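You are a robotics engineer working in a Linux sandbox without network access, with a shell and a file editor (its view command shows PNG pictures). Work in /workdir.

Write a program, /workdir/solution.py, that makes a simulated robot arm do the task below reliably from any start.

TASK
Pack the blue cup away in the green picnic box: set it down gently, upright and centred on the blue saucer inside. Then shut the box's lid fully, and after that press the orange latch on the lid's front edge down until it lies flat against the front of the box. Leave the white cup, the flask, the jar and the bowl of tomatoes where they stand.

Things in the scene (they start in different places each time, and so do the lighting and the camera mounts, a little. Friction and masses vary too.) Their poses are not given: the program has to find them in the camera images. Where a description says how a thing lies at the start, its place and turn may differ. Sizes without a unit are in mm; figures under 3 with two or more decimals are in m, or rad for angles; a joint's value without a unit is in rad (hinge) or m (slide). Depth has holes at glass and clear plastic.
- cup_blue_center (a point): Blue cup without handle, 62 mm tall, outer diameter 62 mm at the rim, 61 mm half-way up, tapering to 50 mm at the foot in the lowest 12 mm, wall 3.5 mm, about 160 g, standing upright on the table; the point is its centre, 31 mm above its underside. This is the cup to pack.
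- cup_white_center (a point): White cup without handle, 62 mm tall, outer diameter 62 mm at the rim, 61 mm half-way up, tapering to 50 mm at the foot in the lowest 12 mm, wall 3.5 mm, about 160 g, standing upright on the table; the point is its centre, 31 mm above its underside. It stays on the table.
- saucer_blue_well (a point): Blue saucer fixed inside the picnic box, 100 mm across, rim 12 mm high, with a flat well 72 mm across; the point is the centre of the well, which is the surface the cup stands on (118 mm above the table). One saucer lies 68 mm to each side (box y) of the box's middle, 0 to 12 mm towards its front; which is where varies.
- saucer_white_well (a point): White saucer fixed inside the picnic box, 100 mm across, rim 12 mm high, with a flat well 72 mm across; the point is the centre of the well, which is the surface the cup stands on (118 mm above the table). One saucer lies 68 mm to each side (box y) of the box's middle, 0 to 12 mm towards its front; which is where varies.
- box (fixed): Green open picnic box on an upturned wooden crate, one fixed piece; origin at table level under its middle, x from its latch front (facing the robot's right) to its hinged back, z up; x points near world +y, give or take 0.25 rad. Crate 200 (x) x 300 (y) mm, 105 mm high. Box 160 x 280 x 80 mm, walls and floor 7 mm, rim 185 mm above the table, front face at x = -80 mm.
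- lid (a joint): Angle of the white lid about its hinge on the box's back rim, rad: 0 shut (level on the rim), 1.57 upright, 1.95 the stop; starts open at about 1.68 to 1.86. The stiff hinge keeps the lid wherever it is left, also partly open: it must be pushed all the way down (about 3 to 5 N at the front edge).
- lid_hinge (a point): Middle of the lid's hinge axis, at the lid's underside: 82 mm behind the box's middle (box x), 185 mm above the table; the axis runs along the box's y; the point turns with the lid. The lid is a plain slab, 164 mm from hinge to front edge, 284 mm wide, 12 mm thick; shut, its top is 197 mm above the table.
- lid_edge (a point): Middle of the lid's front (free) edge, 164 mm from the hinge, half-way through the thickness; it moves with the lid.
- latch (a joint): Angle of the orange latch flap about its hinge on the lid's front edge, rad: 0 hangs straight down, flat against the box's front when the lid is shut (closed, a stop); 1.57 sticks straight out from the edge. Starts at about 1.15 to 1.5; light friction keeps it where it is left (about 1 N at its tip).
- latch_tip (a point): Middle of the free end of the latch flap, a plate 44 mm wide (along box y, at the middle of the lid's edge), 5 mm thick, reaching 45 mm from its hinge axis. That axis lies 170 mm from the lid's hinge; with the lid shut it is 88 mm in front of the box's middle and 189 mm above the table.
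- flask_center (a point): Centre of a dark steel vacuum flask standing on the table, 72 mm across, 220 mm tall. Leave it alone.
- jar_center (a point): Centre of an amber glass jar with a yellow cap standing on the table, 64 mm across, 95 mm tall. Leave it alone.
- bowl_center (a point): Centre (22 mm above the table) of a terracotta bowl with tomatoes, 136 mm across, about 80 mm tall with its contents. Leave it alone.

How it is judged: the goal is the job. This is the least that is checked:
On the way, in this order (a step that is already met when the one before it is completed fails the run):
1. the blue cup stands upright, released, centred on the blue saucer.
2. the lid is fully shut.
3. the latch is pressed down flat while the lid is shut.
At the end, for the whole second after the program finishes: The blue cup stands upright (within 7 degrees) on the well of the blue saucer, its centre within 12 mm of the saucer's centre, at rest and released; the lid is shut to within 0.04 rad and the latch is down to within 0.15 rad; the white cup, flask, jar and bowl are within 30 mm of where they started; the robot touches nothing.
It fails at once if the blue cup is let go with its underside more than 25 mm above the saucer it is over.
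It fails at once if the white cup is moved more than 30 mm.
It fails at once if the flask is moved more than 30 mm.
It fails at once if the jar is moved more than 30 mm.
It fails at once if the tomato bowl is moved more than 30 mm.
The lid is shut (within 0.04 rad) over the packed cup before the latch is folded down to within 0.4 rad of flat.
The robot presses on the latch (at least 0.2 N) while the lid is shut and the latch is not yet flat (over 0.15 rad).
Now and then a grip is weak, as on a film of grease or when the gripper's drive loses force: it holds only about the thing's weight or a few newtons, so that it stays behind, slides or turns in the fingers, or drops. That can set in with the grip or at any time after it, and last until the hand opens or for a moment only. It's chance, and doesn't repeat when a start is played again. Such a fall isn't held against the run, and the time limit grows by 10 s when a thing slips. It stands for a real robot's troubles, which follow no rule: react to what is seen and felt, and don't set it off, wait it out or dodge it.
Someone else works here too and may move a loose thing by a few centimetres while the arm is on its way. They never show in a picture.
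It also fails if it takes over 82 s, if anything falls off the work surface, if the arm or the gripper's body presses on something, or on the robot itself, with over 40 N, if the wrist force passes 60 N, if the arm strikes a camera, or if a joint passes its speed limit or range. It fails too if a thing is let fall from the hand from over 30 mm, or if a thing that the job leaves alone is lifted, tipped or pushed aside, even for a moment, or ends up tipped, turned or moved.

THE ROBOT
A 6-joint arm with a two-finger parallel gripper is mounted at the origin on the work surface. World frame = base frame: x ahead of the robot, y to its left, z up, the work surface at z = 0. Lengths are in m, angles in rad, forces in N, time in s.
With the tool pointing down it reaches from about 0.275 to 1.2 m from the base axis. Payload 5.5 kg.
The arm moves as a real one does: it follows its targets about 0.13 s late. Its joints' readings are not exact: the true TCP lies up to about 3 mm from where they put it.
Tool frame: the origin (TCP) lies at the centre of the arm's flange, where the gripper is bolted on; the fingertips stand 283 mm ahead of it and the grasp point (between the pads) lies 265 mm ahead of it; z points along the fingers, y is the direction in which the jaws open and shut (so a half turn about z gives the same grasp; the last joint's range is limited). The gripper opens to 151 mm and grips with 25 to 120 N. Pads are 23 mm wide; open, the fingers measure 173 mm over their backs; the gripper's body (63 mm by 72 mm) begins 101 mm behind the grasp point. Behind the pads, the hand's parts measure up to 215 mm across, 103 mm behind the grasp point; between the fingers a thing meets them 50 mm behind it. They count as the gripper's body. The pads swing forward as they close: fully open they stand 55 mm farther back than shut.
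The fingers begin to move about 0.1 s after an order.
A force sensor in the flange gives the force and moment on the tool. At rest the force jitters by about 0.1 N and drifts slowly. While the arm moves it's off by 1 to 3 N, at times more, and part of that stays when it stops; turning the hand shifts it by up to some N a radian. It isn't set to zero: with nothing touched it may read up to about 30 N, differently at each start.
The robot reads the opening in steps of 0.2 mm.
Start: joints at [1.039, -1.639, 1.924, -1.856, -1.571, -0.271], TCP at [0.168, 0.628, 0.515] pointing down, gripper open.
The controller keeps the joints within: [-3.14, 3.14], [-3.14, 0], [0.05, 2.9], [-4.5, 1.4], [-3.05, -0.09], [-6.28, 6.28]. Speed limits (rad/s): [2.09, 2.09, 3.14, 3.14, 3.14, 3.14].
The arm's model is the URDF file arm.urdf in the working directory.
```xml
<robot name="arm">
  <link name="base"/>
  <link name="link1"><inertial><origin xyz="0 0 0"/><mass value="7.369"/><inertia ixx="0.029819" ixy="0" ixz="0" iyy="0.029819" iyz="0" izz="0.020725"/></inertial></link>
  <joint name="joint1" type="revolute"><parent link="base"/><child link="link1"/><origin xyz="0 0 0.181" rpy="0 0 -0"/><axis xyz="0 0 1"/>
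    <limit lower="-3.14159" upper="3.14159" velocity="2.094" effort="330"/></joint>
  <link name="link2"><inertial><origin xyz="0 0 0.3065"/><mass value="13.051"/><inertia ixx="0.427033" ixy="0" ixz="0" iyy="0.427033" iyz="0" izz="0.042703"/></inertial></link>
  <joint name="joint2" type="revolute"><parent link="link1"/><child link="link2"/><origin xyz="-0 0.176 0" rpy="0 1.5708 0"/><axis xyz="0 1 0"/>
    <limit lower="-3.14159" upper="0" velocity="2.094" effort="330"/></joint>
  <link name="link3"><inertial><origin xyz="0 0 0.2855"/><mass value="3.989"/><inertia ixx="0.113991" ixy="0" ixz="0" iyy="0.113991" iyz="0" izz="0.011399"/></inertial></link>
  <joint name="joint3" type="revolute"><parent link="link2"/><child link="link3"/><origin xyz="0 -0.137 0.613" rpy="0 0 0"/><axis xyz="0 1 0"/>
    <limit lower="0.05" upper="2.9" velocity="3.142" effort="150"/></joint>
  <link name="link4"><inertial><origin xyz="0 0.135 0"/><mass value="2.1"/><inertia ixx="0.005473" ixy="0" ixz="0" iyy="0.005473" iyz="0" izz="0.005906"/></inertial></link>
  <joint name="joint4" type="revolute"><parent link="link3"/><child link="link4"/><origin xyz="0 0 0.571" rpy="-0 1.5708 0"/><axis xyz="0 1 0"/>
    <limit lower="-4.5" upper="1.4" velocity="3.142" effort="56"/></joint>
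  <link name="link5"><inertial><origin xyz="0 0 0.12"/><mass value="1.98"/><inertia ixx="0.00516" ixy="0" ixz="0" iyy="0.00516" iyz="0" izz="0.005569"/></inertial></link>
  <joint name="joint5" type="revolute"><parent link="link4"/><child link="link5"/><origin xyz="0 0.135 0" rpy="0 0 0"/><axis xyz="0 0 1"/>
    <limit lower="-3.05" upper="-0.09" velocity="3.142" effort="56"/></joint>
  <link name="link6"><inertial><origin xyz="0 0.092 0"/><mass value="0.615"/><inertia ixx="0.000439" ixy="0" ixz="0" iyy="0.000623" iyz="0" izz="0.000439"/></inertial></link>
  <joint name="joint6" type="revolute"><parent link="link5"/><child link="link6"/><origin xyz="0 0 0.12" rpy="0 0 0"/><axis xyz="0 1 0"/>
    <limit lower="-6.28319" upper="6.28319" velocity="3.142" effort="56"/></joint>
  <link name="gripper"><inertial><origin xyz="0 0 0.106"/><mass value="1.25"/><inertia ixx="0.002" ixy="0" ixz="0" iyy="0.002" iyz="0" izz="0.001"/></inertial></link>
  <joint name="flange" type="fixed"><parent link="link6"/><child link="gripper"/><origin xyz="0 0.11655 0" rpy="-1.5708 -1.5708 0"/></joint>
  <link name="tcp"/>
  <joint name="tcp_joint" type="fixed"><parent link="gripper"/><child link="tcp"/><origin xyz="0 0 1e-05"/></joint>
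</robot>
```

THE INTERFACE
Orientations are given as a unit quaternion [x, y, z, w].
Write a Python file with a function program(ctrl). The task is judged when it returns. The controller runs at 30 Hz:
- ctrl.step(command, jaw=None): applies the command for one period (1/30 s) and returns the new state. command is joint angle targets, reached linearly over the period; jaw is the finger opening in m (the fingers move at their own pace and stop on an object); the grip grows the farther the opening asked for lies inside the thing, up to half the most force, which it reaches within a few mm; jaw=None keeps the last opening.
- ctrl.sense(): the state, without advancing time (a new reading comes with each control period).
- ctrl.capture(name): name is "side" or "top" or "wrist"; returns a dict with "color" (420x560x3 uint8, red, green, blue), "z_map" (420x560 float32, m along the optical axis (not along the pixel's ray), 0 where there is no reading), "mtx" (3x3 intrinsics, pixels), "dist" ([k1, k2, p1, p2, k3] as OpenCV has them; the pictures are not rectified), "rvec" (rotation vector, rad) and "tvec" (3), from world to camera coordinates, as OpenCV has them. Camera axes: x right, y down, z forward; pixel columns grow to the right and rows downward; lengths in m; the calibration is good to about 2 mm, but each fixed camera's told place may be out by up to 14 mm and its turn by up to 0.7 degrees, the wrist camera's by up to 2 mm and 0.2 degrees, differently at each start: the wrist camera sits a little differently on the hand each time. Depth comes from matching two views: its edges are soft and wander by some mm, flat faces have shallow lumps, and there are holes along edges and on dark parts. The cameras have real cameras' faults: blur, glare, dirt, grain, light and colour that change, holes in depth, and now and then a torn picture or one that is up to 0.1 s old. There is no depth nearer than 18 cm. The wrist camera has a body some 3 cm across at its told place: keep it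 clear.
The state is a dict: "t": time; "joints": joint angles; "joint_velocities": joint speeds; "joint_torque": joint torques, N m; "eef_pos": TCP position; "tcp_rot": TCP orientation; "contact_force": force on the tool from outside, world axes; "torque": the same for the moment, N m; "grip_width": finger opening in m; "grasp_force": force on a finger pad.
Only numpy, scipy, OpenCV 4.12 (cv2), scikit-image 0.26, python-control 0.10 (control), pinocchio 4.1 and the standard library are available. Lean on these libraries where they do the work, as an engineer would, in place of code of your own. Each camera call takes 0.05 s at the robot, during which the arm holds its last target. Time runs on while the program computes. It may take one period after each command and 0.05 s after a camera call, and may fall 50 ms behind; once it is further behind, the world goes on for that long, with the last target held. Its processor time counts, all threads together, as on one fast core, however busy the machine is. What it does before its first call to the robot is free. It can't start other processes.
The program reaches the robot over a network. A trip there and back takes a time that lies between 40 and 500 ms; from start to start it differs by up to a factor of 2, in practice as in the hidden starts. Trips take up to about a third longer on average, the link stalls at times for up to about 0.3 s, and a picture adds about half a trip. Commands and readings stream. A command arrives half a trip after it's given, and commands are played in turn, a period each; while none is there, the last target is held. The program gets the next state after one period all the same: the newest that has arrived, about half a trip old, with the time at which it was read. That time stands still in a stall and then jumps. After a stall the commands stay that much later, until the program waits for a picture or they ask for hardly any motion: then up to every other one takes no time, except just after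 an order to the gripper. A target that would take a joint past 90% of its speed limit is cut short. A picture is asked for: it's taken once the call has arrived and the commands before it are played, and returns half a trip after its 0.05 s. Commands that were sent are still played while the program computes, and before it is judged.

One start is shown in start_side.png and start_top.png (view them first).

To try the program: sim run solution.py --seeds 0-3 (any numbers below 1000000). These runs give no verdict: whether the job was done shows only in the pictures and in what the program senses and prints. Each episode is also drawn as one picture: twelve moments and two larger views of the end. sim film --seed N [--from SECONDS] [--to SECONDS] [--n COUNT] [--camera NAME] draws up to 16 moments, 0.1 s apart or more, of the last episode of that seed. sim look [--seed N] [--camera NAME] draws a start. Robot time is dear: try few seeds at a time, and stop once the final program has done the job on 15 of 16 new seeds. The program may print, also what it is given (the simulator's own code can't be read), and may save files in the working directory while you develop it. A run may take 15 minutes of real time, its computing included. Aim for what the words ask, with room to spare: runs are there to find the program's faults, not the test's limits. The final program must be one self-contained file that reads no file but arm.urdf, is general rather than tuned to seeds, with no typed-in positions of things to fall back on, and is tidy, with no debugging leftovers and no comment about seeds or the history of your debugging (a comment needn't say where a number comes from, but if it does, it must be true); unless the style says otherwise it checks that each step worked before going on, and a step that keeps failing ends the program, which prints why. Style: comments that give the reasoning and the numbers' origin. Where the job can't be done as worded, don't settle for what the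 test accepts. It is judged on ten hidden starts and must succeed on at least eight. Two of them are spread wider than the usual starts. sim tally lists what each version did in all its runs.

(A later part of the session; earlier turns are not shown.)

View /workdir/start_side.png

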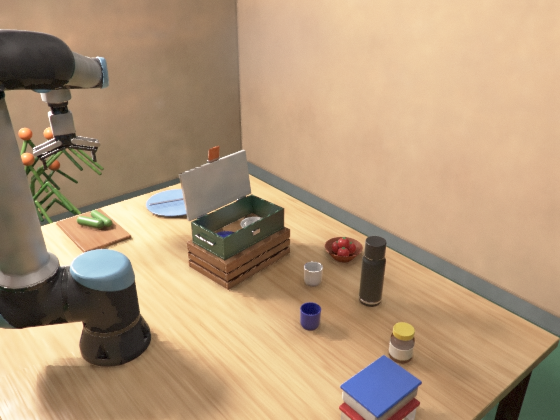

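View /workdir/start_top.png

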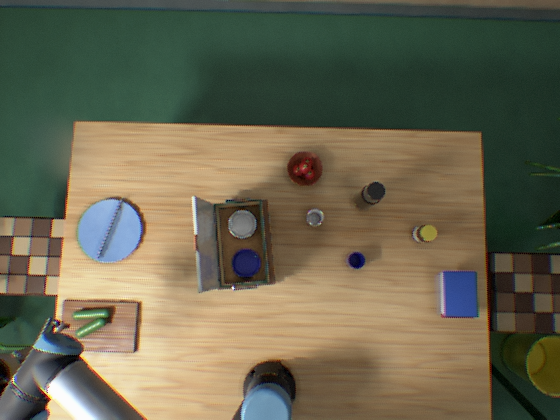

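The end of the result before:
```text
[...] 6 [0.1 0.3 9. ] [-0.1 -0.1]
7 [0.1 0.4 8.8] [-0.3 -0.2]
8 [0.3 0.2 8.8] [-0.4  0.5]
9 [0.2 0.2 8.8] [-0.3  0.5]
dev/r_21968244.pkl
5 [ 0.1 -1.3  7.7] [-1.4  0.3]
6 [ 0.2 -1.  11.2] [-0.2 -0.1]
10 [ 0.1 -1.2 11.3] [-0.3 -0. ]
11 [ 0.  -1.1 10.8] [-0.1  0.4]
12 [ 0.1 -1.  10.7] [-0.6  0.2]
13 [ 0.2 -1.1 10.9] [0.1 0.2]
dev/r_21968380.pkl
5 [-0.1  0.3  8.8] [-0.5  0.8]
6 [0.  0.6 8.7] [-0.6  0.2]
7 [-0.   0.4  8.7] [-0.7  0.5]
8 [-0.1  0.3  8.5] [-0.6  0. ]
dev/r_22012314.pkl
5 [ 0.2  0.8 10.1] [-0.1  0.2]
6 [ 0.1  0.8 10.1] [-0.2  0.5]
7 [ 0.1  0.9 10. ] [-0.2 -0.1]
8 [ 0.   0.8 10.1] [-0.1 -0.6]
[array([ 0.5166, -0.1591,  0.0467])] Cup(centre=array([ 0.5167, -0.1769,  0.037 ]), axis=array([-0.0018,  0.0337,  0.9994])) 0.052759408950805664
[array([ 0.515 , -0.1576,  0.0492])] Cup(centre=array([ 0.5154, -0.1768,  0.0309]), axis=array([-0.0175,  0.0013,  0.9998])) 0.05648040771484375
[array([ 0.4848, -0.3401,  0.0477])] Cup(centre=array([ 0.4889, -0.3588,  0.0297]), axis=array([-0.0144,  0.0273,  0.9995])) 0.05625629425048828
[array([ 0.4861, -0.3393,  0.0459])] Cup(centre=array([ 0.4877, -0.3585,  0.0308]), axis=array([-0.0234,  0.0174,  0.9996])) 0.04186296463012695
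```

```bash
cd /workdir; python3 - <<'E'
import sys;sys.path.insert(0,'dev');from ed import *
import ed
a=ed.s.index('    def fitted(self, points, eye):\n        """The best fit near');b=ed.s.index('def loose_pixels')
rep(ed.s[a:b],'''    def refined(self, points, eye, scale):
        sideways = np.linalg.svd(self.axis[None])[2][1:]

        def trial(values):
            axis = self.axis + values[3:] @ sideways / CUP_HALF_HEIGHT
            return Cup(self.centre + values[:3], axis / np.linalg.norm(axis))

        fit = least_squares(lambda v: trial(v).misfit(points, eye), np.zeros(5), loss="cauchy",
                            f_scale=scale, x_scale=0.01, ftol=1e-3, max_nfev=25)
        return trial(fit.x), fit.cost

    def fitted(self, points, eye):
        """The best fit near this pose, and its cost."""
        cup, _ = self.refined(points, eye, 0.005)
        # The wall fits about as well anywhere along the axis, so the end that faces the camera
        # is put where the points end before the fine fit.
        on_cup = points[cup.misfit(points, eye) < 0.004]
        if len(on_cup):
            facing = cup.axis * np.sign((eye - cup.centre) @ cup.axis)
            cup.centre += (np.percentile((on_cup - cup.centre) @ facing, 97) - CUP_HALF_HEIGHT) * facing
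        return cup.refined(points, eye, 0.0015)


''')
rep("The fitted axis is good to some 3 degrees; a smaller turn is only noise.","The fitted axis was seen to scatter by up to 2 degrees; a small turn is only noise.")
rep("np.cos(np.radians(4))","np.cos(np.radians(3))")
save()
E
OMP_NUM_THREADS=1 python3 dev/t2.py | head -22;OMP_NUM_THREADS=1 python3 dev/t1.py | grep Cup
```

```text
dev/r_21903053.pkl
5 [0.2 0.7 8.6] [0.1 0.4]
6 [0.2 0.7 8.5] [0.1 0.2]
7 [0.2 0.7 8.6] [0.1 0.1]
8 [0.2 0.6 8.4] [-0.1  0.3]
dev/r_21968144.pkl
6 [ 0.4  0.6 10.5] [-0.6  0.4]
7 [ 0.3  0.8 10.2] [-0.2  0.4]
8 [ 0.3  0.9 10.2] [ 0.1 -0.5]
9 [ 0.3  0.6 10.2] [-0.2 -0.1]
dev/r_21968218.pkl
6 [0.1 0.3 9. ] [-0.1 -0.1]
7 [0.1 0.4 8.8] [-0.3 -0.2]
8 [0.3 0.2 8.8] [-0.4  0.5]
9 [0.2 0.2 8.8] [-0.3  0.5]
dev/r_21968244.pkl
5 [ 0.1 -1.2 11.5] [-0.3  0.1]
6 [ 0.2 -1.  11.2] [-0.2 -0.1]
10 [ 0.1 -1.2 11.3] [-0.4 -0. ]
11 [ 0.  -1.1 10.8] [-0.1  0.4]
12 [ 0.1 -1.  10.7] [-0.5  0.2]
13 [ 0.2 -1.1 10.9] [0.1 0.2]
[array([ 0.5166, -0.1591,  0.0467])] Cup(centre=array([ 0.5166, -0.1773,  0.0306]), axis=array([-0.003 ,  0.0355,  0.9994])) 0.050717830657958984
[array([ 0.515 , -0.1576,  0.0492])] Cup(centre=array([ 0.5154, -0.1768,  0.0309]), axis=array([-0.0176,  0.0011,  0.9998])) 0.054938554763793945
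[array([ 0.4848, -0.3401,  0.0477])] Cup(centre=array([ 0.4889, -0.3588,  0.0298]), axis=array([-0.015 ,  0.0276,  0.9995])) 0.0511472225189209
[array([ 0.4861, -0.3393,  0.0459])] Cup(centre=array([ 0.4876, -0.3585,  0.0309]), axis=array([-0.0236,  0.0178,  0.9996])) 0.04945087432861328
```

```bash
cd /workdir; cat > dev/drop.py <<'E'
_step=Arm.step
_S={'n':0,'done':False}
def step(self,joints=None,jaw=None):
    if not _S['done'] and self.state['grasp_force']>20:
        p=self.position()
        if COND(p):
            _S['done']=True;_S['n']=7;jaw=0.075;print('inject drop',self.state['t'],p)
    elif _S['n']>0:
        _S['n']-=1
        if _S['n']==0: jaw=JAW_GRIP
    _step(self,joints,jaw)
Arm.step=step
E
(cat dev/drop.py; echo "COND=lambda p:p[2]>0.27 and p[1]>-0.30") > dev/x.py; python3 dev/mk.py dev/x.py; sim run dev/rec.py --seeds 3
```

```text
seed 3: stopped at 82.00 s: out of time (82.0 s, 3.26 s of it while the program computed)
  peaks (forces smoothed over 0.04 s; joint_speed as a share of its limit): {'wrist_N': 14.68, 'joint_speed': 0.68}; upsets: ['cup_blue was moved 25 mm at 6.2 s']
  printed:
    /workdir/dev/r_22146160.pkl
      3.4 s  box at 0.557, 0.182, blue saucer at [0.489 0.17  0.117]
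      7.3 s  the cup has moved
    inject drop 13.4083 [ 0.48727097 -0.29946858  0.28477103]
     14.5 s  the cup has slipped out of the fingers
     19.0 s  the cup has moved
     26.7 s  the cup can't go on the saucer as it is held; taking it to the table
     37.8 s  the cup has moved
     41.1 s  the cup has moved
     41.9 s  the cup has moved
     45.6 s  the cup has moved
     48.9 s  the cup has moved
     49.8 s  the cup has moved
     53.4 s  the cup has moved
     56.7 s  the cup has moved
     60.2 s  the cup has moved
     64.2 s  the cup has moved
     67.7 s  the cup has moved
     76.5 s  the cup can't go on the saucer as it is held; taking it to the table
seed 3 drawn, picture: /workdir/pics/film_10_3.png
1 run
```

```bash
cd /workdir; ls dev/*.pkl; sim film --seed 3 --from 13 --to 45 --n 16 --camera wrist
```

View /workdir/pics/film_10_3.png

```text
dev/p0_21432405.pkl
dev/p1_21540144.pkl
dev/p1_21540179.pkl
dev/r_21903053.pkl
dev/r_21968144.pkl
dev/r_21968218.pkl
dev/r_21968244.pkl
dev/r_21968380.pkl
dev/r_22012314.pkl
dev/r_22146160.pkl
picture: /workdir/pics/part_0_3.png
```

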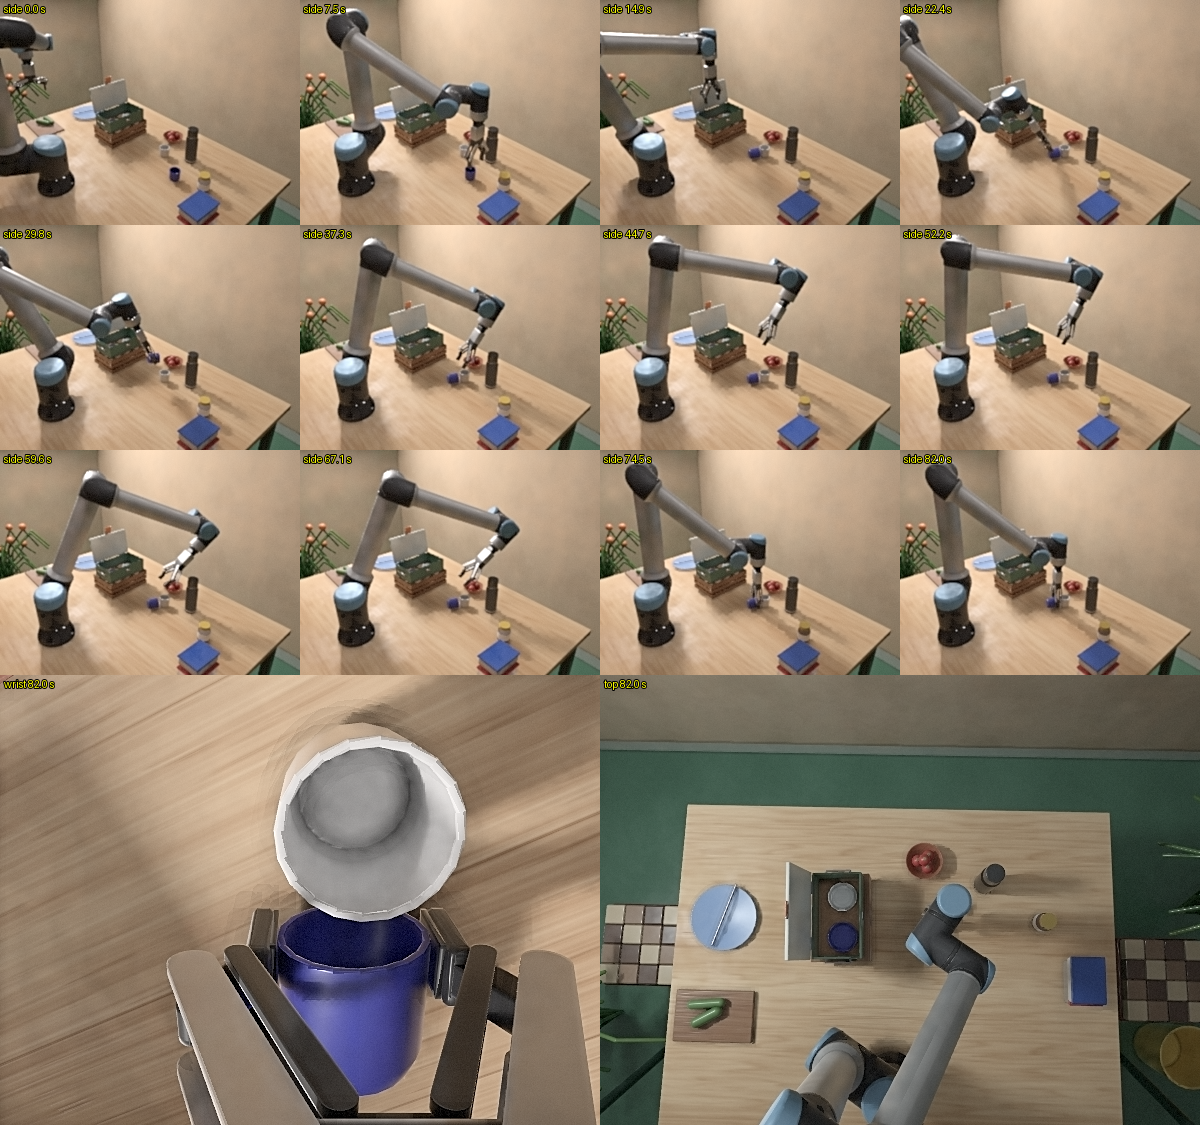

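```bash
cd /workdir; python3 dev/v3.py dev/r_22146160.pkl; cat > dev/t3.py <<'E'
import sys;sys.path.insert(0,'dev');from t1 import *
log,st=pickle.load(open(sys.argv[1],'rb'))
j=Job(Fake(log[1][3]));j.box=b=measure_box(mk(log[1]),rough_box(mk(log[0])))
for i,l in enumerate(log[2:],2):
    if l[1]!='wrist':continue
    v=mk(l);t=time.time();c=j.cup_in_view(v);p,R=j.arm.forward(l[3]['joints'])
    print(i,round(l[3]['t'],1),p.round(3),R[:,2].round(2),round(l[3]['grip_width'],3),c,round(time.time()-t,2))
E
OMP_NUM_THREADS=1 python3 dev/t3.py dev/r_22146160.pkl
```

View /workdir/dev/b.png

```text
2 5.6 [ 0.503 -0.391  0.315] [-0.  0. -1.] 0.151 Cup(centre=array([ 0.5004, -0.3804,  0.0316]), axis=array([0.001 , 0.038 , 0.9993])) 0.18
3 7.3 [ 0.5  -0.38  0.11] [-0.  0. -1.] 0.085 Cup(centre=array([ 0.4876, -0.3581,  0.031 ]), axis=array([-0.0119, -0.0007,  0.9999])) 0.05
4 8.2 [ 0.487 -0.358  0.109] [-0. -0. -1.] 0.085 Cup(centre=array([ 0.4868, -0.3585,  0.031 ]), axis=array([-0.0006,  0.012 ,  0.9999])) 0.05
5 10.2 [ 0.487 -0.358  0.039] [ 0.  0. -1.] 0.085 Cup(centre=array([ 0.4866, -0.3584,  0.0314]), axis=array([-0.0026,  0.0086,  1.    ])) 0.05
6 11.0 [ 0.487 -0.359  0.039] [ 0. -0. -1.] 0.061 Cup(centre=array([ 0.4867, -0.3588,  0.0314]), axis=array([0.0056, 0.004 , 1.    ])) 0.06
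7 11.8 [ 0.487 -0.358  0.059] [-0.  0. -1.] 0.061 Cup(centre=array([ 0.4864, -0.3582,  0.0508]), axis=array([0.0023, 0.0066, 1.    ])) 0.05
8 16.2 [ 0.488 -0.094  0.315] [-0. -0. -1.] 0.151 Cup(centre=array([ 0.5544, -0.1604,  0.0292]), axis=array([ 0.9222, -0.386 ,  0.022 ])) 0.18
9 19.0 [ 0.597 -0.178  0.085] [-0.46  0.19 -0.87] 0.085 Cup(centre=array([ 0.5632, -0.1629,  0.0291]), axis=array([-0.9087,  0.4101, -0.078 ])) 0.18
10 22.3 [ 0.523 -0.145  0.084] [ 0.46 -0.21 -0.87] 0.085 Cup(centre=array([ 0.5592, -0.1614,  0.031 ]), axis=array([-0.9126,  0.3981, -0.0933])) 0.15
11 24.7 [ 0.551 -0.158  0.025] [ 0.46 -0.21 -0.87] 0.085 Cup(centre=array([ 0.5587, -0.1614,  0.0312]), axis=array([-0.9023,  0.4171, -0.1085])) 0.16
12 25.8 [ 0.552 -0.158  0.025] [ 0.46 -0.21 -0.87] 0.06 Cup(centre=array([ 0.563 , -0.1636,  0.0313]), axis=array([-0.9098,  0.406 , -0.0859])) 0.17
13 26.7 [ 0.551 -0.158  0.045] [ 0.46 -0.21 -0.87] 0.06 Cup(centre=array([ 0.5626, -0.1633,  0.0504]), axis=array([-0.9148,  0.398 , -0.0692])) 0.15
14 31.2 [ 0.547 -0.155  0.046] [ 0.38 -0.17 -0.91] 0.06 Cup(centre=array([ 0.5621, -0.1627,  0.0502]), axis=array([-0.9156,  0.4018,  0.016 ])) 0.17
15 34.6 [ 0.517 -0.142  0.091] [ 0.38 -0.17 -0.91] 0.085 Cup(centre=array([ 0.5446, -0.1548,  0.0306]), axis=array([ 0.9141, -0.4053,  0.0117])) 0.14
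16 37.8 [ 0.587 -0.173  0.086] [-0.46  0.2  -0.87] 0.085 Cup(centre=array([ 0.5629, -0.1629,  0.0298]), axis=array([-0.9075,  0.4105, -0.0893])) 0.18
17 41.1 [ 0.523 -0.145  0.084] [ 0.46 -0.21 -0.87] 0.085 Cup(centre=array([ 0.5514, -0.1576,  0.0309]), axis=array([-0.9097,  0.4043, -0.0945])) 0.16
18 41.9 [ 0.512 -0.14   0.085] [ 0.46 -0.2  -0.87] 0.085 Cup(centre=array([ 0.5444, -0.1547,  0.0307]), axis=array([ 0.9121, -0.4096,  0.0166])) 0.15
19 42.3 [ 0.512 -0.14   0.085] [ 0.46 -0.2  -0.87] 0.085 Cup(centre=array([ 0.5444, -0.1547,  0.0306]), axis=array([ 0.9137, -0.4062,  0.0088])) 0.14
20 45.6 [ 0.586 -0.173  0.086] [-0.46  0.2  -0.87] 0.085 Cup(centre=array([ 0.5635, -0.1629,  0.0298]), axis=array([-0.906 ,  0.4151, -0.0831])) 0.16
21 48.9 [ 0.524 -0.145  0.084] [ 0.45 -0.21 -0.87] 0.085 Cup(centre=array([ 0.5508, -0.1574,  0.031 ]), axis=array([-0.9124,  0.3974, -0.0981])) 0.15
22 49.8 [ 0.511 -0.14   0.085] [ 0.46 -0.2  -0.87] 0.085 Cup(centre=array([ 0.5442, -0.1546,  0.0306]), axis=array([ 0.9161, -0.4007,  0.0158])) 0.16
23 50.1 [ 0.511 -0.14   0.085] [ 0.46 -0.2  -0.87] 0.085 Cup(centre=array([ 0.5446, -0.1548,  0.0306]), axis=array([ 0.9125, -0.4088,  0.0124])) 0.14
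24 53.4 [ 0.587 -0.174  0.086] [-0.46  0.2  -0.87] 0.085 Cup(centre=array([ 0.5631, -0.1631,  0.0296]), axis=array([-0.8979,  0.4309, -0.0898])) 0.16
25 56.7 [ 0.524 -0.144  0.084] [ 0.45 -0.22 -0.87] 0.085 Cup(centre=array([ 0.5447, -0.1546,  0.0306]), axis=array([ 0.9161, -0.4006,  0.0159])) 0.17
26 60.2 [ 0.599 -0.178  0.076] [-0.65  0.28 -0.71] 0.085 Cup(centre=array([ 0.5634, -0.1638,  0.0297]), axis=array([-0.891 ,  0.4365, -0.125 ])) 0.2
27 60.6 [ 0.599 -0.178  0.076] [-0.65  0.28 -0.71] 0.085 Cup(centre=array([ 0.5635, -0.1637,  0.0298]), axis=array([-0.893 ,  0.4316, -0.1278])) 0.19
28 64.2 [ 0.525 -0.145  0.084] [ 0.45 -0.22 -0.87] 0.085 Cup(centre=array([ 0.5442, -0.1544,  0.0305]), axis=array([ 0.9176, -0.3972,  0.0153])) 0.16
29 67.7 [ 0.599 -0.178  0.076] [-0.65  0.28 -0.71] 0.085 Cup(centre=array([ 0.564 , -0.1638,  0.0299]), axis=array([-0.8883,  0.4404, -0.1303])) 0.19
30 70.8 [ 0.567 -0.165  0.094] [-0.  0. -1.] 0.085 Cup(centre=array([ 0.5627, -0.1625,  0.0306]), axis=array([-0.903 ,  0.4205, -0.0881])) 0.16
31 73.0 [ 0.565 -0.163  0.025] [-0.  0. -1.] 0.085 Cup(centre=array([ 0.563 , -0.163 ,  0.0308]), axis=array([-0.9045,  0.4199, -0.075 ])) 0.18
32 75.5 [ 0.565 -0.164  0.025] [ 0. -0. -1.] 0.06 Cup(centre=array([ 0.5629, -0.1632,  0.0307]), axis=array([-0.9028,  0.4225, -0.0807])) 0.17
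33 76.5 [ 0.565 -0.163  0.045] [-0.  0. -1.] 0.06 Cup(centre=array([ 0.5625, -0.163 ,  0.0494]), axis=array([-0.9103,  0.4134, -0.0218])) 0.15
34 80.9 [ 0.562 -0.162  0.046] [-0.03  0.01 -1.  ] 0.06 Cup(centre=array([ 0.5628, -0.1625,  0.0503]), axis=array([-0.9111,  0.412 ,  0.008 ])) 0.17
```

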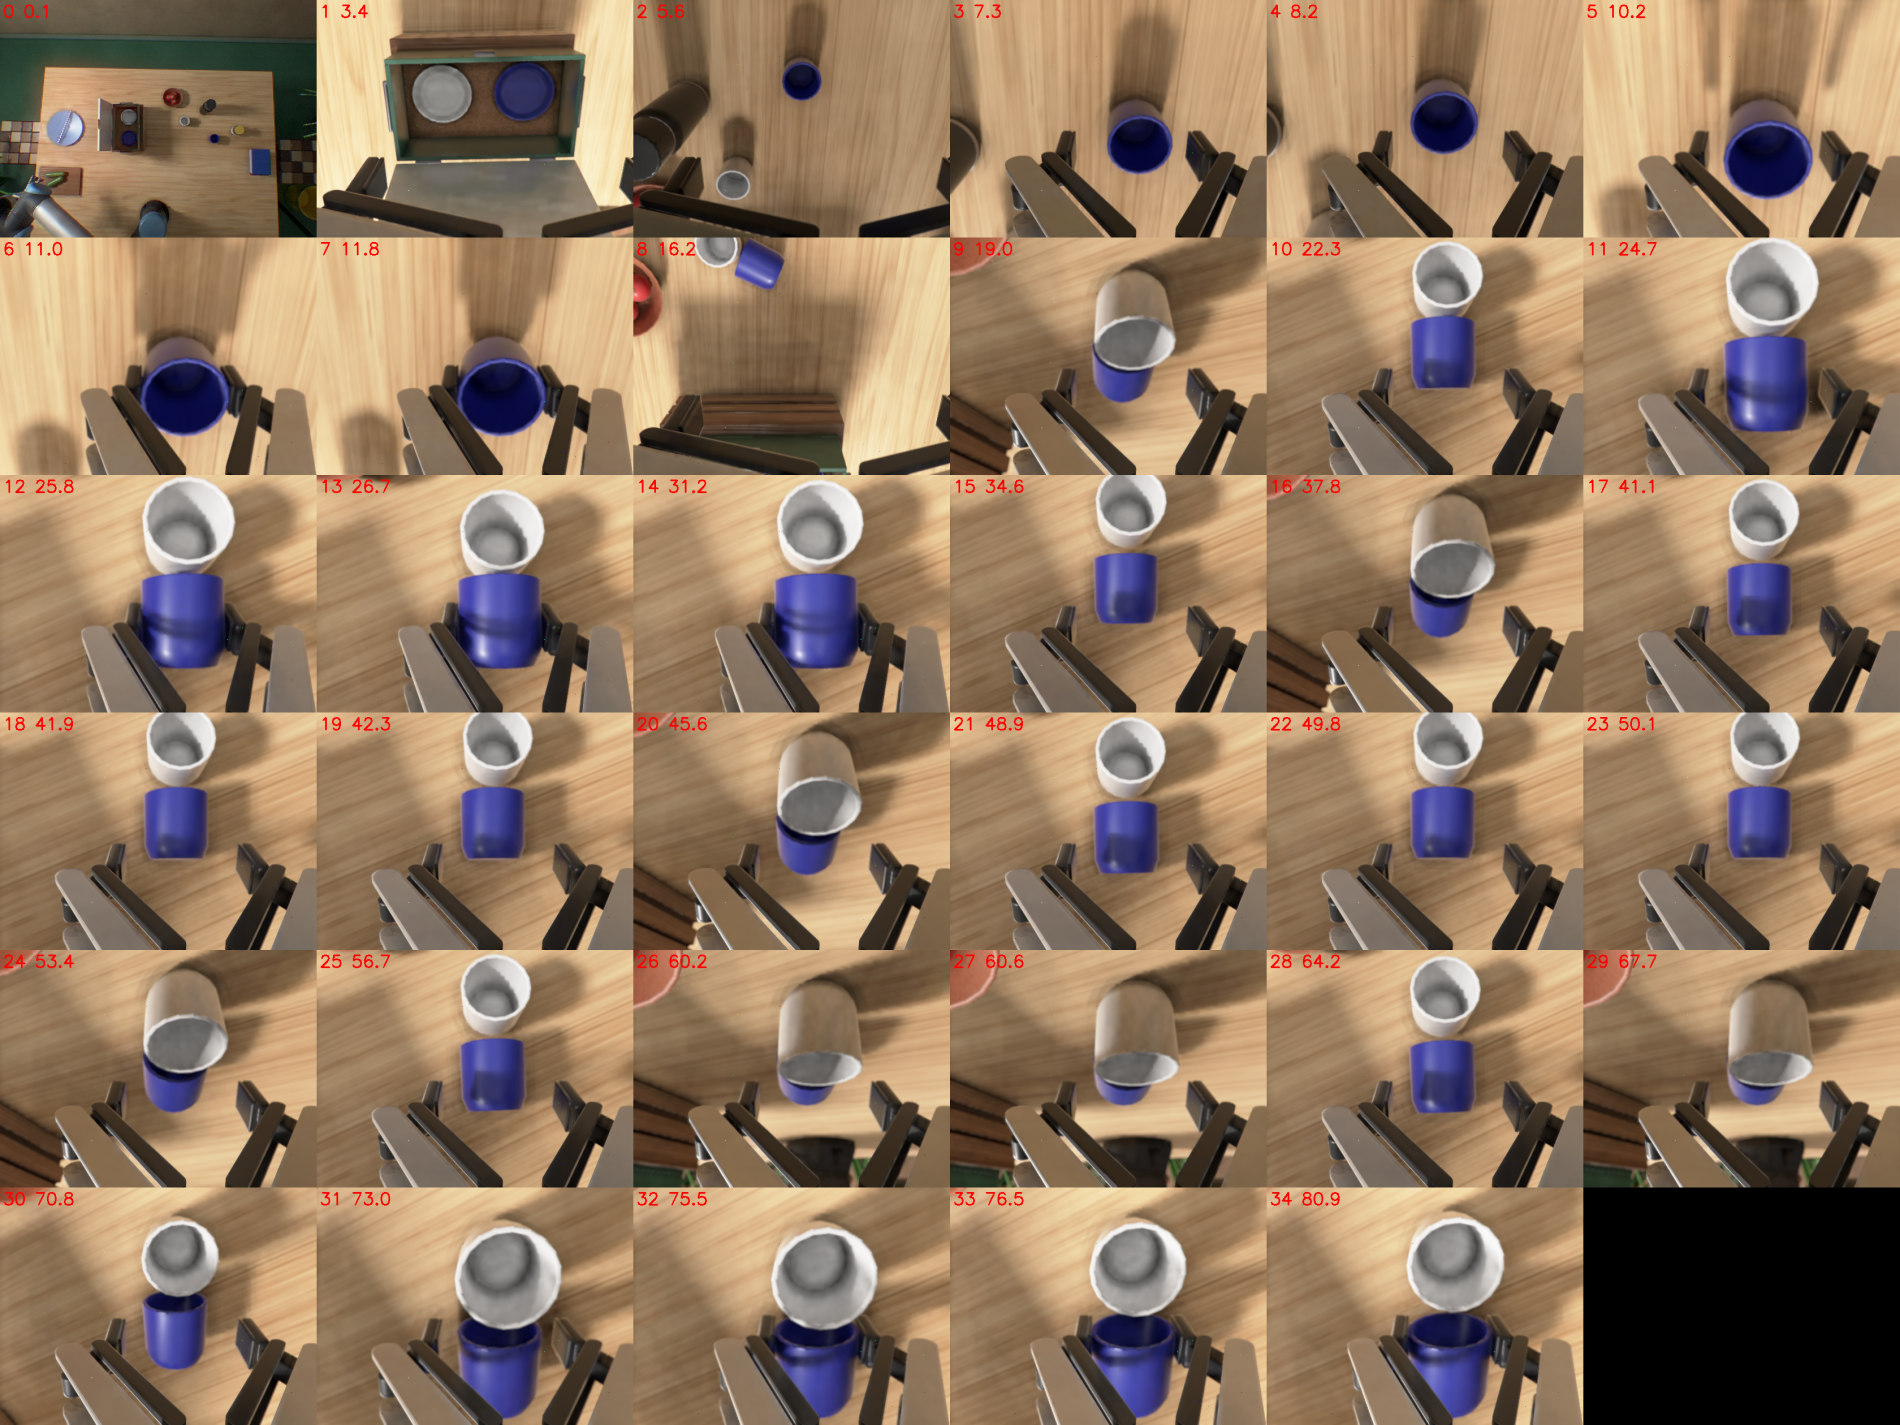

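```bash
cd /workdir; python3 - <<'E'
import sys;sys.path.insert(0,'dev');from ed import *
import ed
def between(a,b,new):
    i=ed.s.index(a);j=ed.s.index(b,i);rep(ed.s[i:j],new)
rep("MAX_TILT = np.radians(55)    # a little more than the 45 degrees needed to stand a fallen cup up",
    "MAX_TILT = np.radians(65)    # stands up a fallen cup that was gripped with a lean of 30 degrees")
between('    def wrist_centres','    def position','''    def link_centres(self, pose):
        """Four points along the forearm and the two outer wrist housings; None if out of reach."""
        if self.inverse(pose, self.target) is None:
            return None
        elbow, *wrist = (self.data.oMi[joint].translation for joint in (3, 4, 5, 6))
        return np.vstack([np.linspace(elbow, wrist[0], 6)[2:], wrist[1:]])

''')
between('        wrist = self.arm.wrist_centres','    def best_pose','''        links = self.arm.link_centres(pose)
        if links is None:
            return -1.0
        spheres = hand_spheres(opening)
        hand = spheres[:, :3] @ hand_rotation(pose).T + pose[:3]
        centres, radii = np.vstack([hand, links]), np.r_[spheres[:, 3], np.full(len(links), LINK_RADIUS)]
        gaps = np.min([self.box.distance(centres), self.obstacles.distance(centres),
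                       centres[:, 2] - self.box.z], axis=0) - radii
        to_forearm = cdist(hand, links[:4]).min(axis=1) - spheres[:, 3] - LINK_RADIUS
        return min(gaps.min(), to_forearm.min())

''')
rep("The least gap between the hand or wrist and the table, the box or the other things.","The least gap that hand and forearm leave to the table, the box, other things and each other.")
rep("from scipy.optimize import least_squares\n","from scipy.optimize import least_squares\nfrom scipy.spatial.distance import cdist\n")
rep("# Cup\n","LINK_RADIUS = 0.070          # a generous guess for the forearm and the wrist housings\n\n# Cup\n")
rep("told pose\n\nLINK","told pose\nLINK")
between('def loose_pixels','# ------','''def blue_pixels(view, box, blueness):
    """Blue pixels that stand clear of the table and, over the crate, of the saucers' rims."""
    height = view.points[..., 2] - box.z
    clear = height > np.where(box.covers(view.points), WELL + 0.011, 0.010)
    return view.valid & clear & (view.blueness > blueness)


def blue_spots(view, box, inside_box):
    """(score, place) of the blue patches no larger than the cup, the most convincing first."""
    height = view.points[..., 2]
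    mask = blue_pixels(view, box, 0.10)
    mask &= (height < 0.085) | (inside_box & box.covers(view.points) & (height < RIM + 0.04))
    labels, _ = ndimage.label(ndimage.binary_dilation(mask, iterations=2))
    spots = []
    for label, window in enumerate(ndimage.find_objects(labels), 1):
        patch = (labels[window] == label) & mask[window]
        points, area = view.points[window][patch], view.area[window][patch]
        centre = np.median(points, axis=0)
        spread = np.percentile(np.linalg.norm(points[:, :2] - centre[:2], axis=1), 90)
        # No point of the cup is over 44 mm from its centre; a tenth of its outline is 3 cm^2.
        if area.sum() > 3e-4 and spread < 0.050:
            spots.append((area @ view.blueness[window][patch] ** 2, centre))
    return sorted(spots, key=lambda spot: -spot[0])


def measure_cup(view, box, guess):
    """The blue cup near `guess`, in whatever attitude; None if it isn't there.

    Only blue pixels count, so that a neighbour, even a touching one, can't pull the fit.
    """
    near = blue_pixels(view, box, 0.06) & (np.linalg.norm(view.points - guess.centre, axis=2) < 0.075)
    if view.area[near].sum() < 6e-4:
        return None
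    points = thinned(view.points[near], 600)
    points = points[box.distance(points) > 0.003]      # the box's walls mirror the blue
    if len(points) < 200:
        return None

    def agreement(cup):
        return np.mean(cup.misfit(points, view.eye) < 0.002)

    cup, _ = guess.fitted(points, view.eye)
    if agreement(cup) > 0.8 and cup.axis @ guess.axis > 0.9:
        return cup
    # Not as expected: start the fit from upright, upside down and eight ways of lying.
    axes = [UP, -UP] + [rot_z(heading)[:, 0] for heading in np.arange(8) * np.pi / 4]
    middle = np.median(points, axis=0) - 0.012 * UP      # the camera sees mostly the upper half
    starts = [cup] + [Cup(middle, axis) for axis in axes]
    cup, _ = min((start.fitted(points[::2], view.eye) for start in starts), key=lambda fit: fit[1])
    # Lying, the cup looks much the same both ways round; all the points decide which end is the foot.
    cup, _ = min((Cup(cup.centre, sign * cup.axis).fitted(points, view.eye) for sign in (1, -1)),
                 key=lambda fit: fit[1])
    return cup if agreement(cup) > 0.65 else None


''')
rep("def update(self, points, box, cup_centre):","def update(self, points, box, cup_centre, cup_radius):")
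rep("cup_centre[:2], axis=1) < 0.055","cup_centre[:2], axis=1) < cup_radius")
rep("box, self.cup_hint)","box, self.cup_hint, 0.055)")
rep('''        spots = blue_spots(top, rough, False) or blue_spots(self.cameras.fixed("side"), rough, False)
''','''        spots = self.spots_from_afar(rough)
''')
rep("self.cup_hint = spots[0] + correction if","self.cup_hint = spots[0] + correction if")
between('    def cup_in_view','    # ----- the cup','''    def spots_from_afar(self, box):
        """Where the fixed cameras see something like the cup on the table, the likeliest first."""
        spots = [spot for name in ("top", "side") for spot in blue_spots(self.cameras.fixed(name), box, False)]
        places = []
        for _, place in sorted(spots, key=lambda spot: -spot[0]):
            if all(np.linalg.norm(place - other) > 0.08 for other in places):
                places.append(place)
        return places

    def cup_in_view(self, view, expected=None):
        """The cup in a wrist view; what else the view shows goes into the height map."""
        guesses = [] if expected is None else [expected]
        for _, spot in blue_spots(view, self.box, True)[:2]:
            ground = self.box.z + (WELL if self.box.covers(spot) else 0.0)
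            guesses.append(Cup(np.r_[spot[:2], ground + CUP_HALF_HEIGHT], UP))
        for guess in guesses:
            cup = measure_cup(view, self.box, guess)
            if cup is not None:
                own = view.valid & (np.linalg.norm(view.points - cup.centre, axis=2) < 0.050)
                own[own] = cup.misfit(view.points[own], view.eye) < 0.003
                view.discard(own, 4)
                self.obstacles.update(view.points[::2, ::2][view.valid[::2, ::2]], self.box, cup.centre, 0.036)
                return cup
        return None

    def look_for_cup(self, place):
        """Look down on a place on the table, or into the box if the place is in it."""
        if self.box.covers(place):
            pose = self.box.hand_pose(self.LOOKOUT)
        else:
            pose = np.r_[place[:2], CARRY_HEIGHT + 0.03, self.box.yaw - np.pi, 0.0]
        self.arm.jaw(JAW_WIDE, wait=False)
        self.travel(pose, JAW_WIDE)
        return self.observe(self.cup_in_view)

    def search_places(self):
        """Where the cup should be, where the fixed cameras see it, the box, and what the arm hid."""
        yield self.cup_hint
        yield from self.spots_from_afar(self.box)[:1]
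        if not self.box.covers(self.cup_hint):
            yield self.saucer
        self.travel(np.r_[self.home[:2], OVER_LID, self.arm.pose[3:]], JAW_WIDE)
        self.arm.settle()
        yield from self.spots_from_afar(self.box)[:3]

    def find_cup(self):
        for place in self.search_places():
            cup = self.look_for_cup(place)
            if cup is not None:
                return cup
        raise Failure("the blue cup isn't to be found")

''')
rep('''        # From here the camera sees the whole floor over the front wall, and the front face too.
        lookout = np.array([-0.030, 0.0, 0.400])
''','')
rep("np.r_[lookout[:2], OVER_LID]","np.r_[self.LOOKOUT[:2], OVER_LID]")
rep("self.box.hand_pose(lookout)","self.box.hand_pose(self.LOOKOUT)")
rep('''    MIN_CLEARANCE''' + ''' = 0.002
''','''    LOOKOUT = (-0.030, 0.0, 0.400)   # box frame: the camera sees the whole floor, and the front too
    MIN_CLEARANCE = 0.002
''')
rep("planned, cup = cup, self.observe(self.cup_in_view)","planned, cup = cup, self.observe(self.cup_in_view, cup)")
between('    def plan_on_table','    def set_down','''    def plan_on_table(self, held):
        """A hand pose and a spot near the cup's last one on the table, with room for any new grip."""
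        grid = np.arange(-0.20, 0.201, 0.05)
        spots = self.table_spot + np.array([(x, y, 0.0) for x in grid for y in grid])
        spots = spots[np.linalg.norm(spots[:, :2], axis=1) > 0.40]       # well within the arm's reach
        centres = spots + CUP_HALF_HEIGHT * UP
        room = np.minimum(self.obstacles.distance(centres), self.box.distance(centres))
        spots = spots[np.argsort(0.1 * np.linalg.norm(spots - self.table_spot, axis=1) - np.minimum(room, 0.12))]
        for spot in spots[:4]:
            pose = self.best_pose([(self.resting_pose(held, spot, yaw), self.turning_cost(yaw))
                                   for yaw in self.heading(self.arm.pose[3] + self.YAWS[::2])])
            if pose is not None:
                return pose, spot
        raise Failure("there is no room to set the cup down for a new grip")

''')
rep("low, high = points[:, :2].min(axis=0) - 0.1, points[:, :2].max(axis=0) + 0.1","low, high = points[:, :2].min(axis=0) - 0.12, points[:, :2].max(axis=0) + 0.12")
between('    def carry','    def seated','''    def carry(self, pose):
        """Bring the cup above `pose`."""
        self.cup_hint = pose[:3]
        self.travel(np.r_[pose[:2], CARRY_HEIGHT, pose[3:]])
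        if not self.holding():
            raise CupLost

''')
save()
E
OMP_NUM_THREADS=1 python3 dev/t3.py dev/r_22146160.pkl | cut -c1-160;OMP_NUM_THREADS=1 python3 dev/t2.py | head -22
cat > dev/t4.py <<'E'
import sys;sys.path.insert(0,'dev');from t1 import *
for fn in sorted(glob.glob('dev/r_*.pkl')+glob.glob('dev/p1_*.pkl')):
    log,st=pickle.load(open(fn,'rb'));b=rough_box(mk(log[0]))
    for l in log:
        if l[1]!='wrist':print(fn,l[1],[(round(1e5*s,1),p.round(2)) for s,p in blue_spots(mk(l),b,False)])
E
python3 dev/t4.py | sed 's/np.float..//g'
```

```text
2 5.6 [ 0.503 -0.391  0.315] [-0.  0. -1.] 0.151 Cup(centre=array([ 0.5005, -0.3813,  0.0311]), axis=array([-0.018 ,  0.0606,  0.998 ])) 0.09
3 7.3 [ 0.5  -0.38  0.11] [-0.  0. -1.] 0.085 Cup(centre=array([ 0.4876, -0.3583,  0.0311]), axis=array([-0.0159,  0.0049,  0.9999])) 0.07
4 8.2 [ 0.487 -0.358  0.109] [-0. -0. -1.] 0.085 Cup(centre=array([ 0.4868, -0.3586,  0.0309]), axis=array([-0.0059,  0.0029,  1.    ])) 0.07
5 10.2 [ 0.487 -0.358  0.039] [ 0.  0. -1.] 0.085 Cup(centre=array([ 0.4865, -0.3585,  0.0314]), axis=array([0.0022, 0.0051, 1.    ])) 0.07
6 11.0 [ 0.487 -0.359  0.039] [ 0. -0. -1.] 0.061 Cup(centre=array([ 0.4868, -0.359 ,  0.0313]), axis=array([0.0076, 0.0076, 0.9999])) 0.08
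7 11.8 [ 0.487 -0.358  0.059] [-0.  0. -1.] 0.061 Cup(centre=array([ 0.4864, -0.3584,  0.0508]), axis=array([0.0006, 0.01  , 1.    ])) 0.07
8 16.2 [ 0.488 -0.094  0.315] [-0. -0. -1.] 0.151 Cup(centre=array([ 0.5532, -0.1598,  0.029 ]), axis=array([ 0.9198, -0.3912,  0.0304])) 0.2
9 19.0 [ 0.597 -0.178  0.085] [-0.46  0.19 -0.87] 0.085 Cup(centre=array([ 0.5521, -0.158 ,  0.0284]), axis=array([ 0.9165, -0.3992,  0.0258])) 0.23
10 22.3 [ 0.523 -0.145  0.084] [ 0.46 -0.21 -0.87] 0.085 Cup(centre=array([ 0.5511, -0.1579,  0.0305]), axis=array([ 0.917 , -0.398 ,  0.0256])) 0.2
11 24.7 [ 0.551 -0.158  0.025] [ 0.46 -0.21 -0.87] 0.085 Cup(centre=array([ 0.5504, -0.1577,  0.0306]), axis=array([ 0.9172, -0.3978,  0.0212])) 0.18
12 25.8 [ 0.552 -0.158  0.025] [ 0.46 -0.21 -0.87] 0.06 Cup(centre=array([ 0.5508, -0.1582,  0.0305]), axis=array([ 0.9154, -0.4016,  0.0259])) 0.21
13 26.7 [ 0.551 -0.158  0.045] [ 0.46 -0.21 -0.87] 0.06 Cup(centre=array([ 0.5504, -0.1579,  0.0497]), axis=array([ 0.9177, -0.3962,  0.0281])) 0.22
14 31.2 [ 0.547 -0.155  0.046] [ 0.38 -0.17 -0.91] 0.06 Cup(centre=array([ 0.5465, -0.1558,  0.051 ]), axis=array([ 0.9124, -0.4043, -0.0638])) 0.25
15 34.6 [ 0.517 -0.142  0.091] [ 0.38 -0.17 -0.91] 0.085 Cup(centre=array([ 0.5441, -0.1547,  0.0305]), axis=array([ 0.9161, -0.4004,  0.0203])) 0.19
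16 37.8 [ 0.587 -0.173  0.086] [-0.46  0.2  -0.87] 0.085 Cup(centre=array([ 0.5442, -0.1544,  0.0283]), axis=array([ 0.9146, -0.4025,  0.0402])) 0.21
17 41.1 [ 0.523 -0.145  0.084] [ 0.46 -0.21 -0.87] 0.085 Cup(centre=array([ 0.5434, -0.1541,  0.0304]), axis=array([ 0.9175, -0.3967,  0.0299])) 0.21
18 41.9 [ 0.512 -0.14   0.085] [ 0.46 -0.2  -0.87] 0.085 Cup(centre=array([ 0.5437, -0.1545,  0.0306]), axis=array([ 0.912 , -0.4095,  0.0222])) 0.21
19 42.3 [ 0.512 -0.14   0.085] [ 0.46 -0.2  -0.87] 0.085 Cup(centre=array([ 0.5438, -0.1546,  0.0305]), axis=array([ 0.9179, -0.3962,  0.0214])) 0.22
20 45.6 [ 0.586 -0.173  0.086] [-0.46  0.2  -0.87] 0.085 Cup(centre=array([ 0.544 , -0.1544,  0.0285]), axis=array([ 0.9172, -0.3975,  0.0273])) 0.24
21 48.9 [ 0.524 -0.145  0.084] [ 0.45 -0.21 -0.87] 0.085 Cup(centre=array([ 0.5439, -0.1545,  0.0305]), axis=array([ 0.914 , -0.4051,  0.0235])) 0.23
22 49.8 [ 0.511 -0.14   0.085] [ 0.46 -0.2  -0.87] 0.085 Cup(centre=array([ 0.5436, -0.1543,  0.0305]), axis=array([ 0.9147, -0.4035,  0.0235])) 0.2
23 50.1 [ 0.511 -0.14   0.085] [ 0.46 -0.2  -0.87] 0.085 Cup(centre=array([ 0.5437, -0.1546,  0.0306]), axis=array([ 0.9081, -0.4179,  0.0252])) 0.2
24 53.4 [ 0.587 -0.174  0.086] [-0.46  0.2  -0.87] 0.085 Cup(centre=array([ 0.5443, -0.1542,  0.0282]), axis=array([ 0.9117, -0.4093,  0.0354])) 0.22
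25 56.7 [ 0.524 -0.144  0.084] [ 0.45 -0.22 -0.87] 0.085 Cup(centre=array([ 0.5439, -0.1544,  0.0305]), axis=array([ 0.9167, -0.3989,  0.0224])) 0.23
26 60.2 [ 0.599 -0.178  0.076] [-0.65  0.28 -0.71] 0.085 None 0.04
27 60.6 [ 0.599 -0.178  0.076] [-0.65  0.28 -0.71] 0.085 None 0.04
28 64.2 [ 0.525 -0.145  0.084] [ 0.45 -0.22 -0.87] 0.085 Cup(centre=array([ 0.5441, -0.1545,  0.0305]), axis=array([ 0.9168, -0.3985,  0.0241])) 0.21
29 67.7 [ 0.599 -0.178  0.076] [-0.65  0.28 -0.71] 0.085 None 0.04
30 70.8 [ 0.567 -0.165  0.094] [-0.  0. -1.] 0.085 Cup(centre=array([ 0.5438, -0.1541,  0.0294]), axis=array([ 0.9178, -0.3953,  0.0376])) 0.2
31 73.0 [ 0.565 -0.163  0.025] [-0.  0. -1.] 0.085 Cup(centre=array([ 0.5437, -0.1541,  0.0297]), axis=array([ 0.9104, -0.4127,  0.0284])) 0.21
32 75.5 [ 0.565 -0.164  0.025] [ 0. -0. -1.] 0.06 Cup(centre=array([ 0.5439, -0.1546,  0.0297]), axis=array([ 0.9114, -0.4106,  0.0276])) 0.21
33 76.5 [ 0.565 -0.163  0.045] [-0.  0. -1.] 0.06 Cup(centre=array([ 0.5433, -0.1544,  0.0488]), axis=array([ 0.9132, -0.4058,  0.0371])) 0.2
34 80.9 [ 0.562 -0.162  0.046] [-0.03  0.01 -1.  ] 0.06 Cup(centre=array([ 0.5404, -0.1524,  0.0504]), axis=array([ 0.9136, -0.4067,  0.0038])) 0.23
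dev/r_21903053.pkl
5 [0.4 0.7 8.7] [0.  0.6]
6 [0.4 0.9 8.5] [0.2 0.1]
7 [0.3 0.6 8.6] [-0.1  0.3]
8 [0.1 0.6 8.5] [0.  0.3]
dev/r_21968144.pkl
6 [ 0.7  0.6 10.6] [-0.3  0.3]
7 [ 0.6  0.5 10.3] [0.1 0.3]
8 [ 0.4  0.7 10.1] [-0.3 -0.3]
9 [ 0.2  0.6 10.2] [ 0.1 -0.1]
dev/r_21968218.pkl
6 [0.4 0.3 9. ] [-0.6  0.1]
7 [0.4 0.4 8.9] [-0.4  0.1]
8 [0.4 0.2 8.8] [-0.5  0.3]
9 [0.3 0.3 9. ] [-0.5  0.3]
dev/r_21968244.pkl
5 [ 0.6 -1.2 11.6] [-0.9  0.4]
6 [ 0.5 -1.  11.2] [-0.2  0.1]
10 [ 0.4 -1.1 11.3] [-0.3  0.2]
11 [ 0.4 -1.1 10.9] [-0.3  0.3]
12 [ 0.2 -0.9 10.8] [-0.4  0.1]
13 [ 0.1 -1.1 10.8] [-0.1  0.2]
dev/p1_21540144.pkl top [((12.8), array([ 0.52, -0.19,  0.02])), ((0.5), array([0.65, 0.59, 0.02]))]
dev/p1_21540144.pkl side [((22.7), array([ 0.51, -0.16,  0.04])), ((0.5), array([0.55, 0.6 , 0.01]))]
dev/p1_21540144.pkl top []
dev/p1_21540179.pkl top [((32.6), array([ 0.5 , -0.41,  0.03]))]
dev/p1_21540179.pkl side [((18.0), array([ 0.52, -0.36,  0.04]))]
dev/p1_21540179.pkl top [((31.5), array([ 0.49, -0.39,  0.02]))]
dev/r_21903053.pkl top [((12.8), array([ 0.52, -0.19,  0.02])), ((0.5), array([0.65, 0.59, 0.02]))]
dev/r_21968144.pkl top [((15.8), array([ 0.46, -0.23,  0.02]))]
dev/r_21968218.pkl top [((32.6), array([ 0.5 , -0.41,  0.03]))]
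dev/r_21968244.pkl top [((19.6), array([ 0.59, -0.32,  0.03]))]
dev/r_21968380.pkl top [((27.6), array([ 0.42, -0.39,  0.03])), ((2.2), array([0.58, 0.7 , 0.01])), ((1.6), array([0.47, 0.66, 0.02])), ((0.8), array([0.47, 0.53, 0.01])), ((0.5), array([0.63, 0.59, 0.02]))]
dev/r_22012314.pkl top [((23.3), array([ 0.38, -0.4 ,  0.03]))]
dev/r_22146160.pkl top [((32.6), array([ 0.5 , -0.41,  0.03]))]
```

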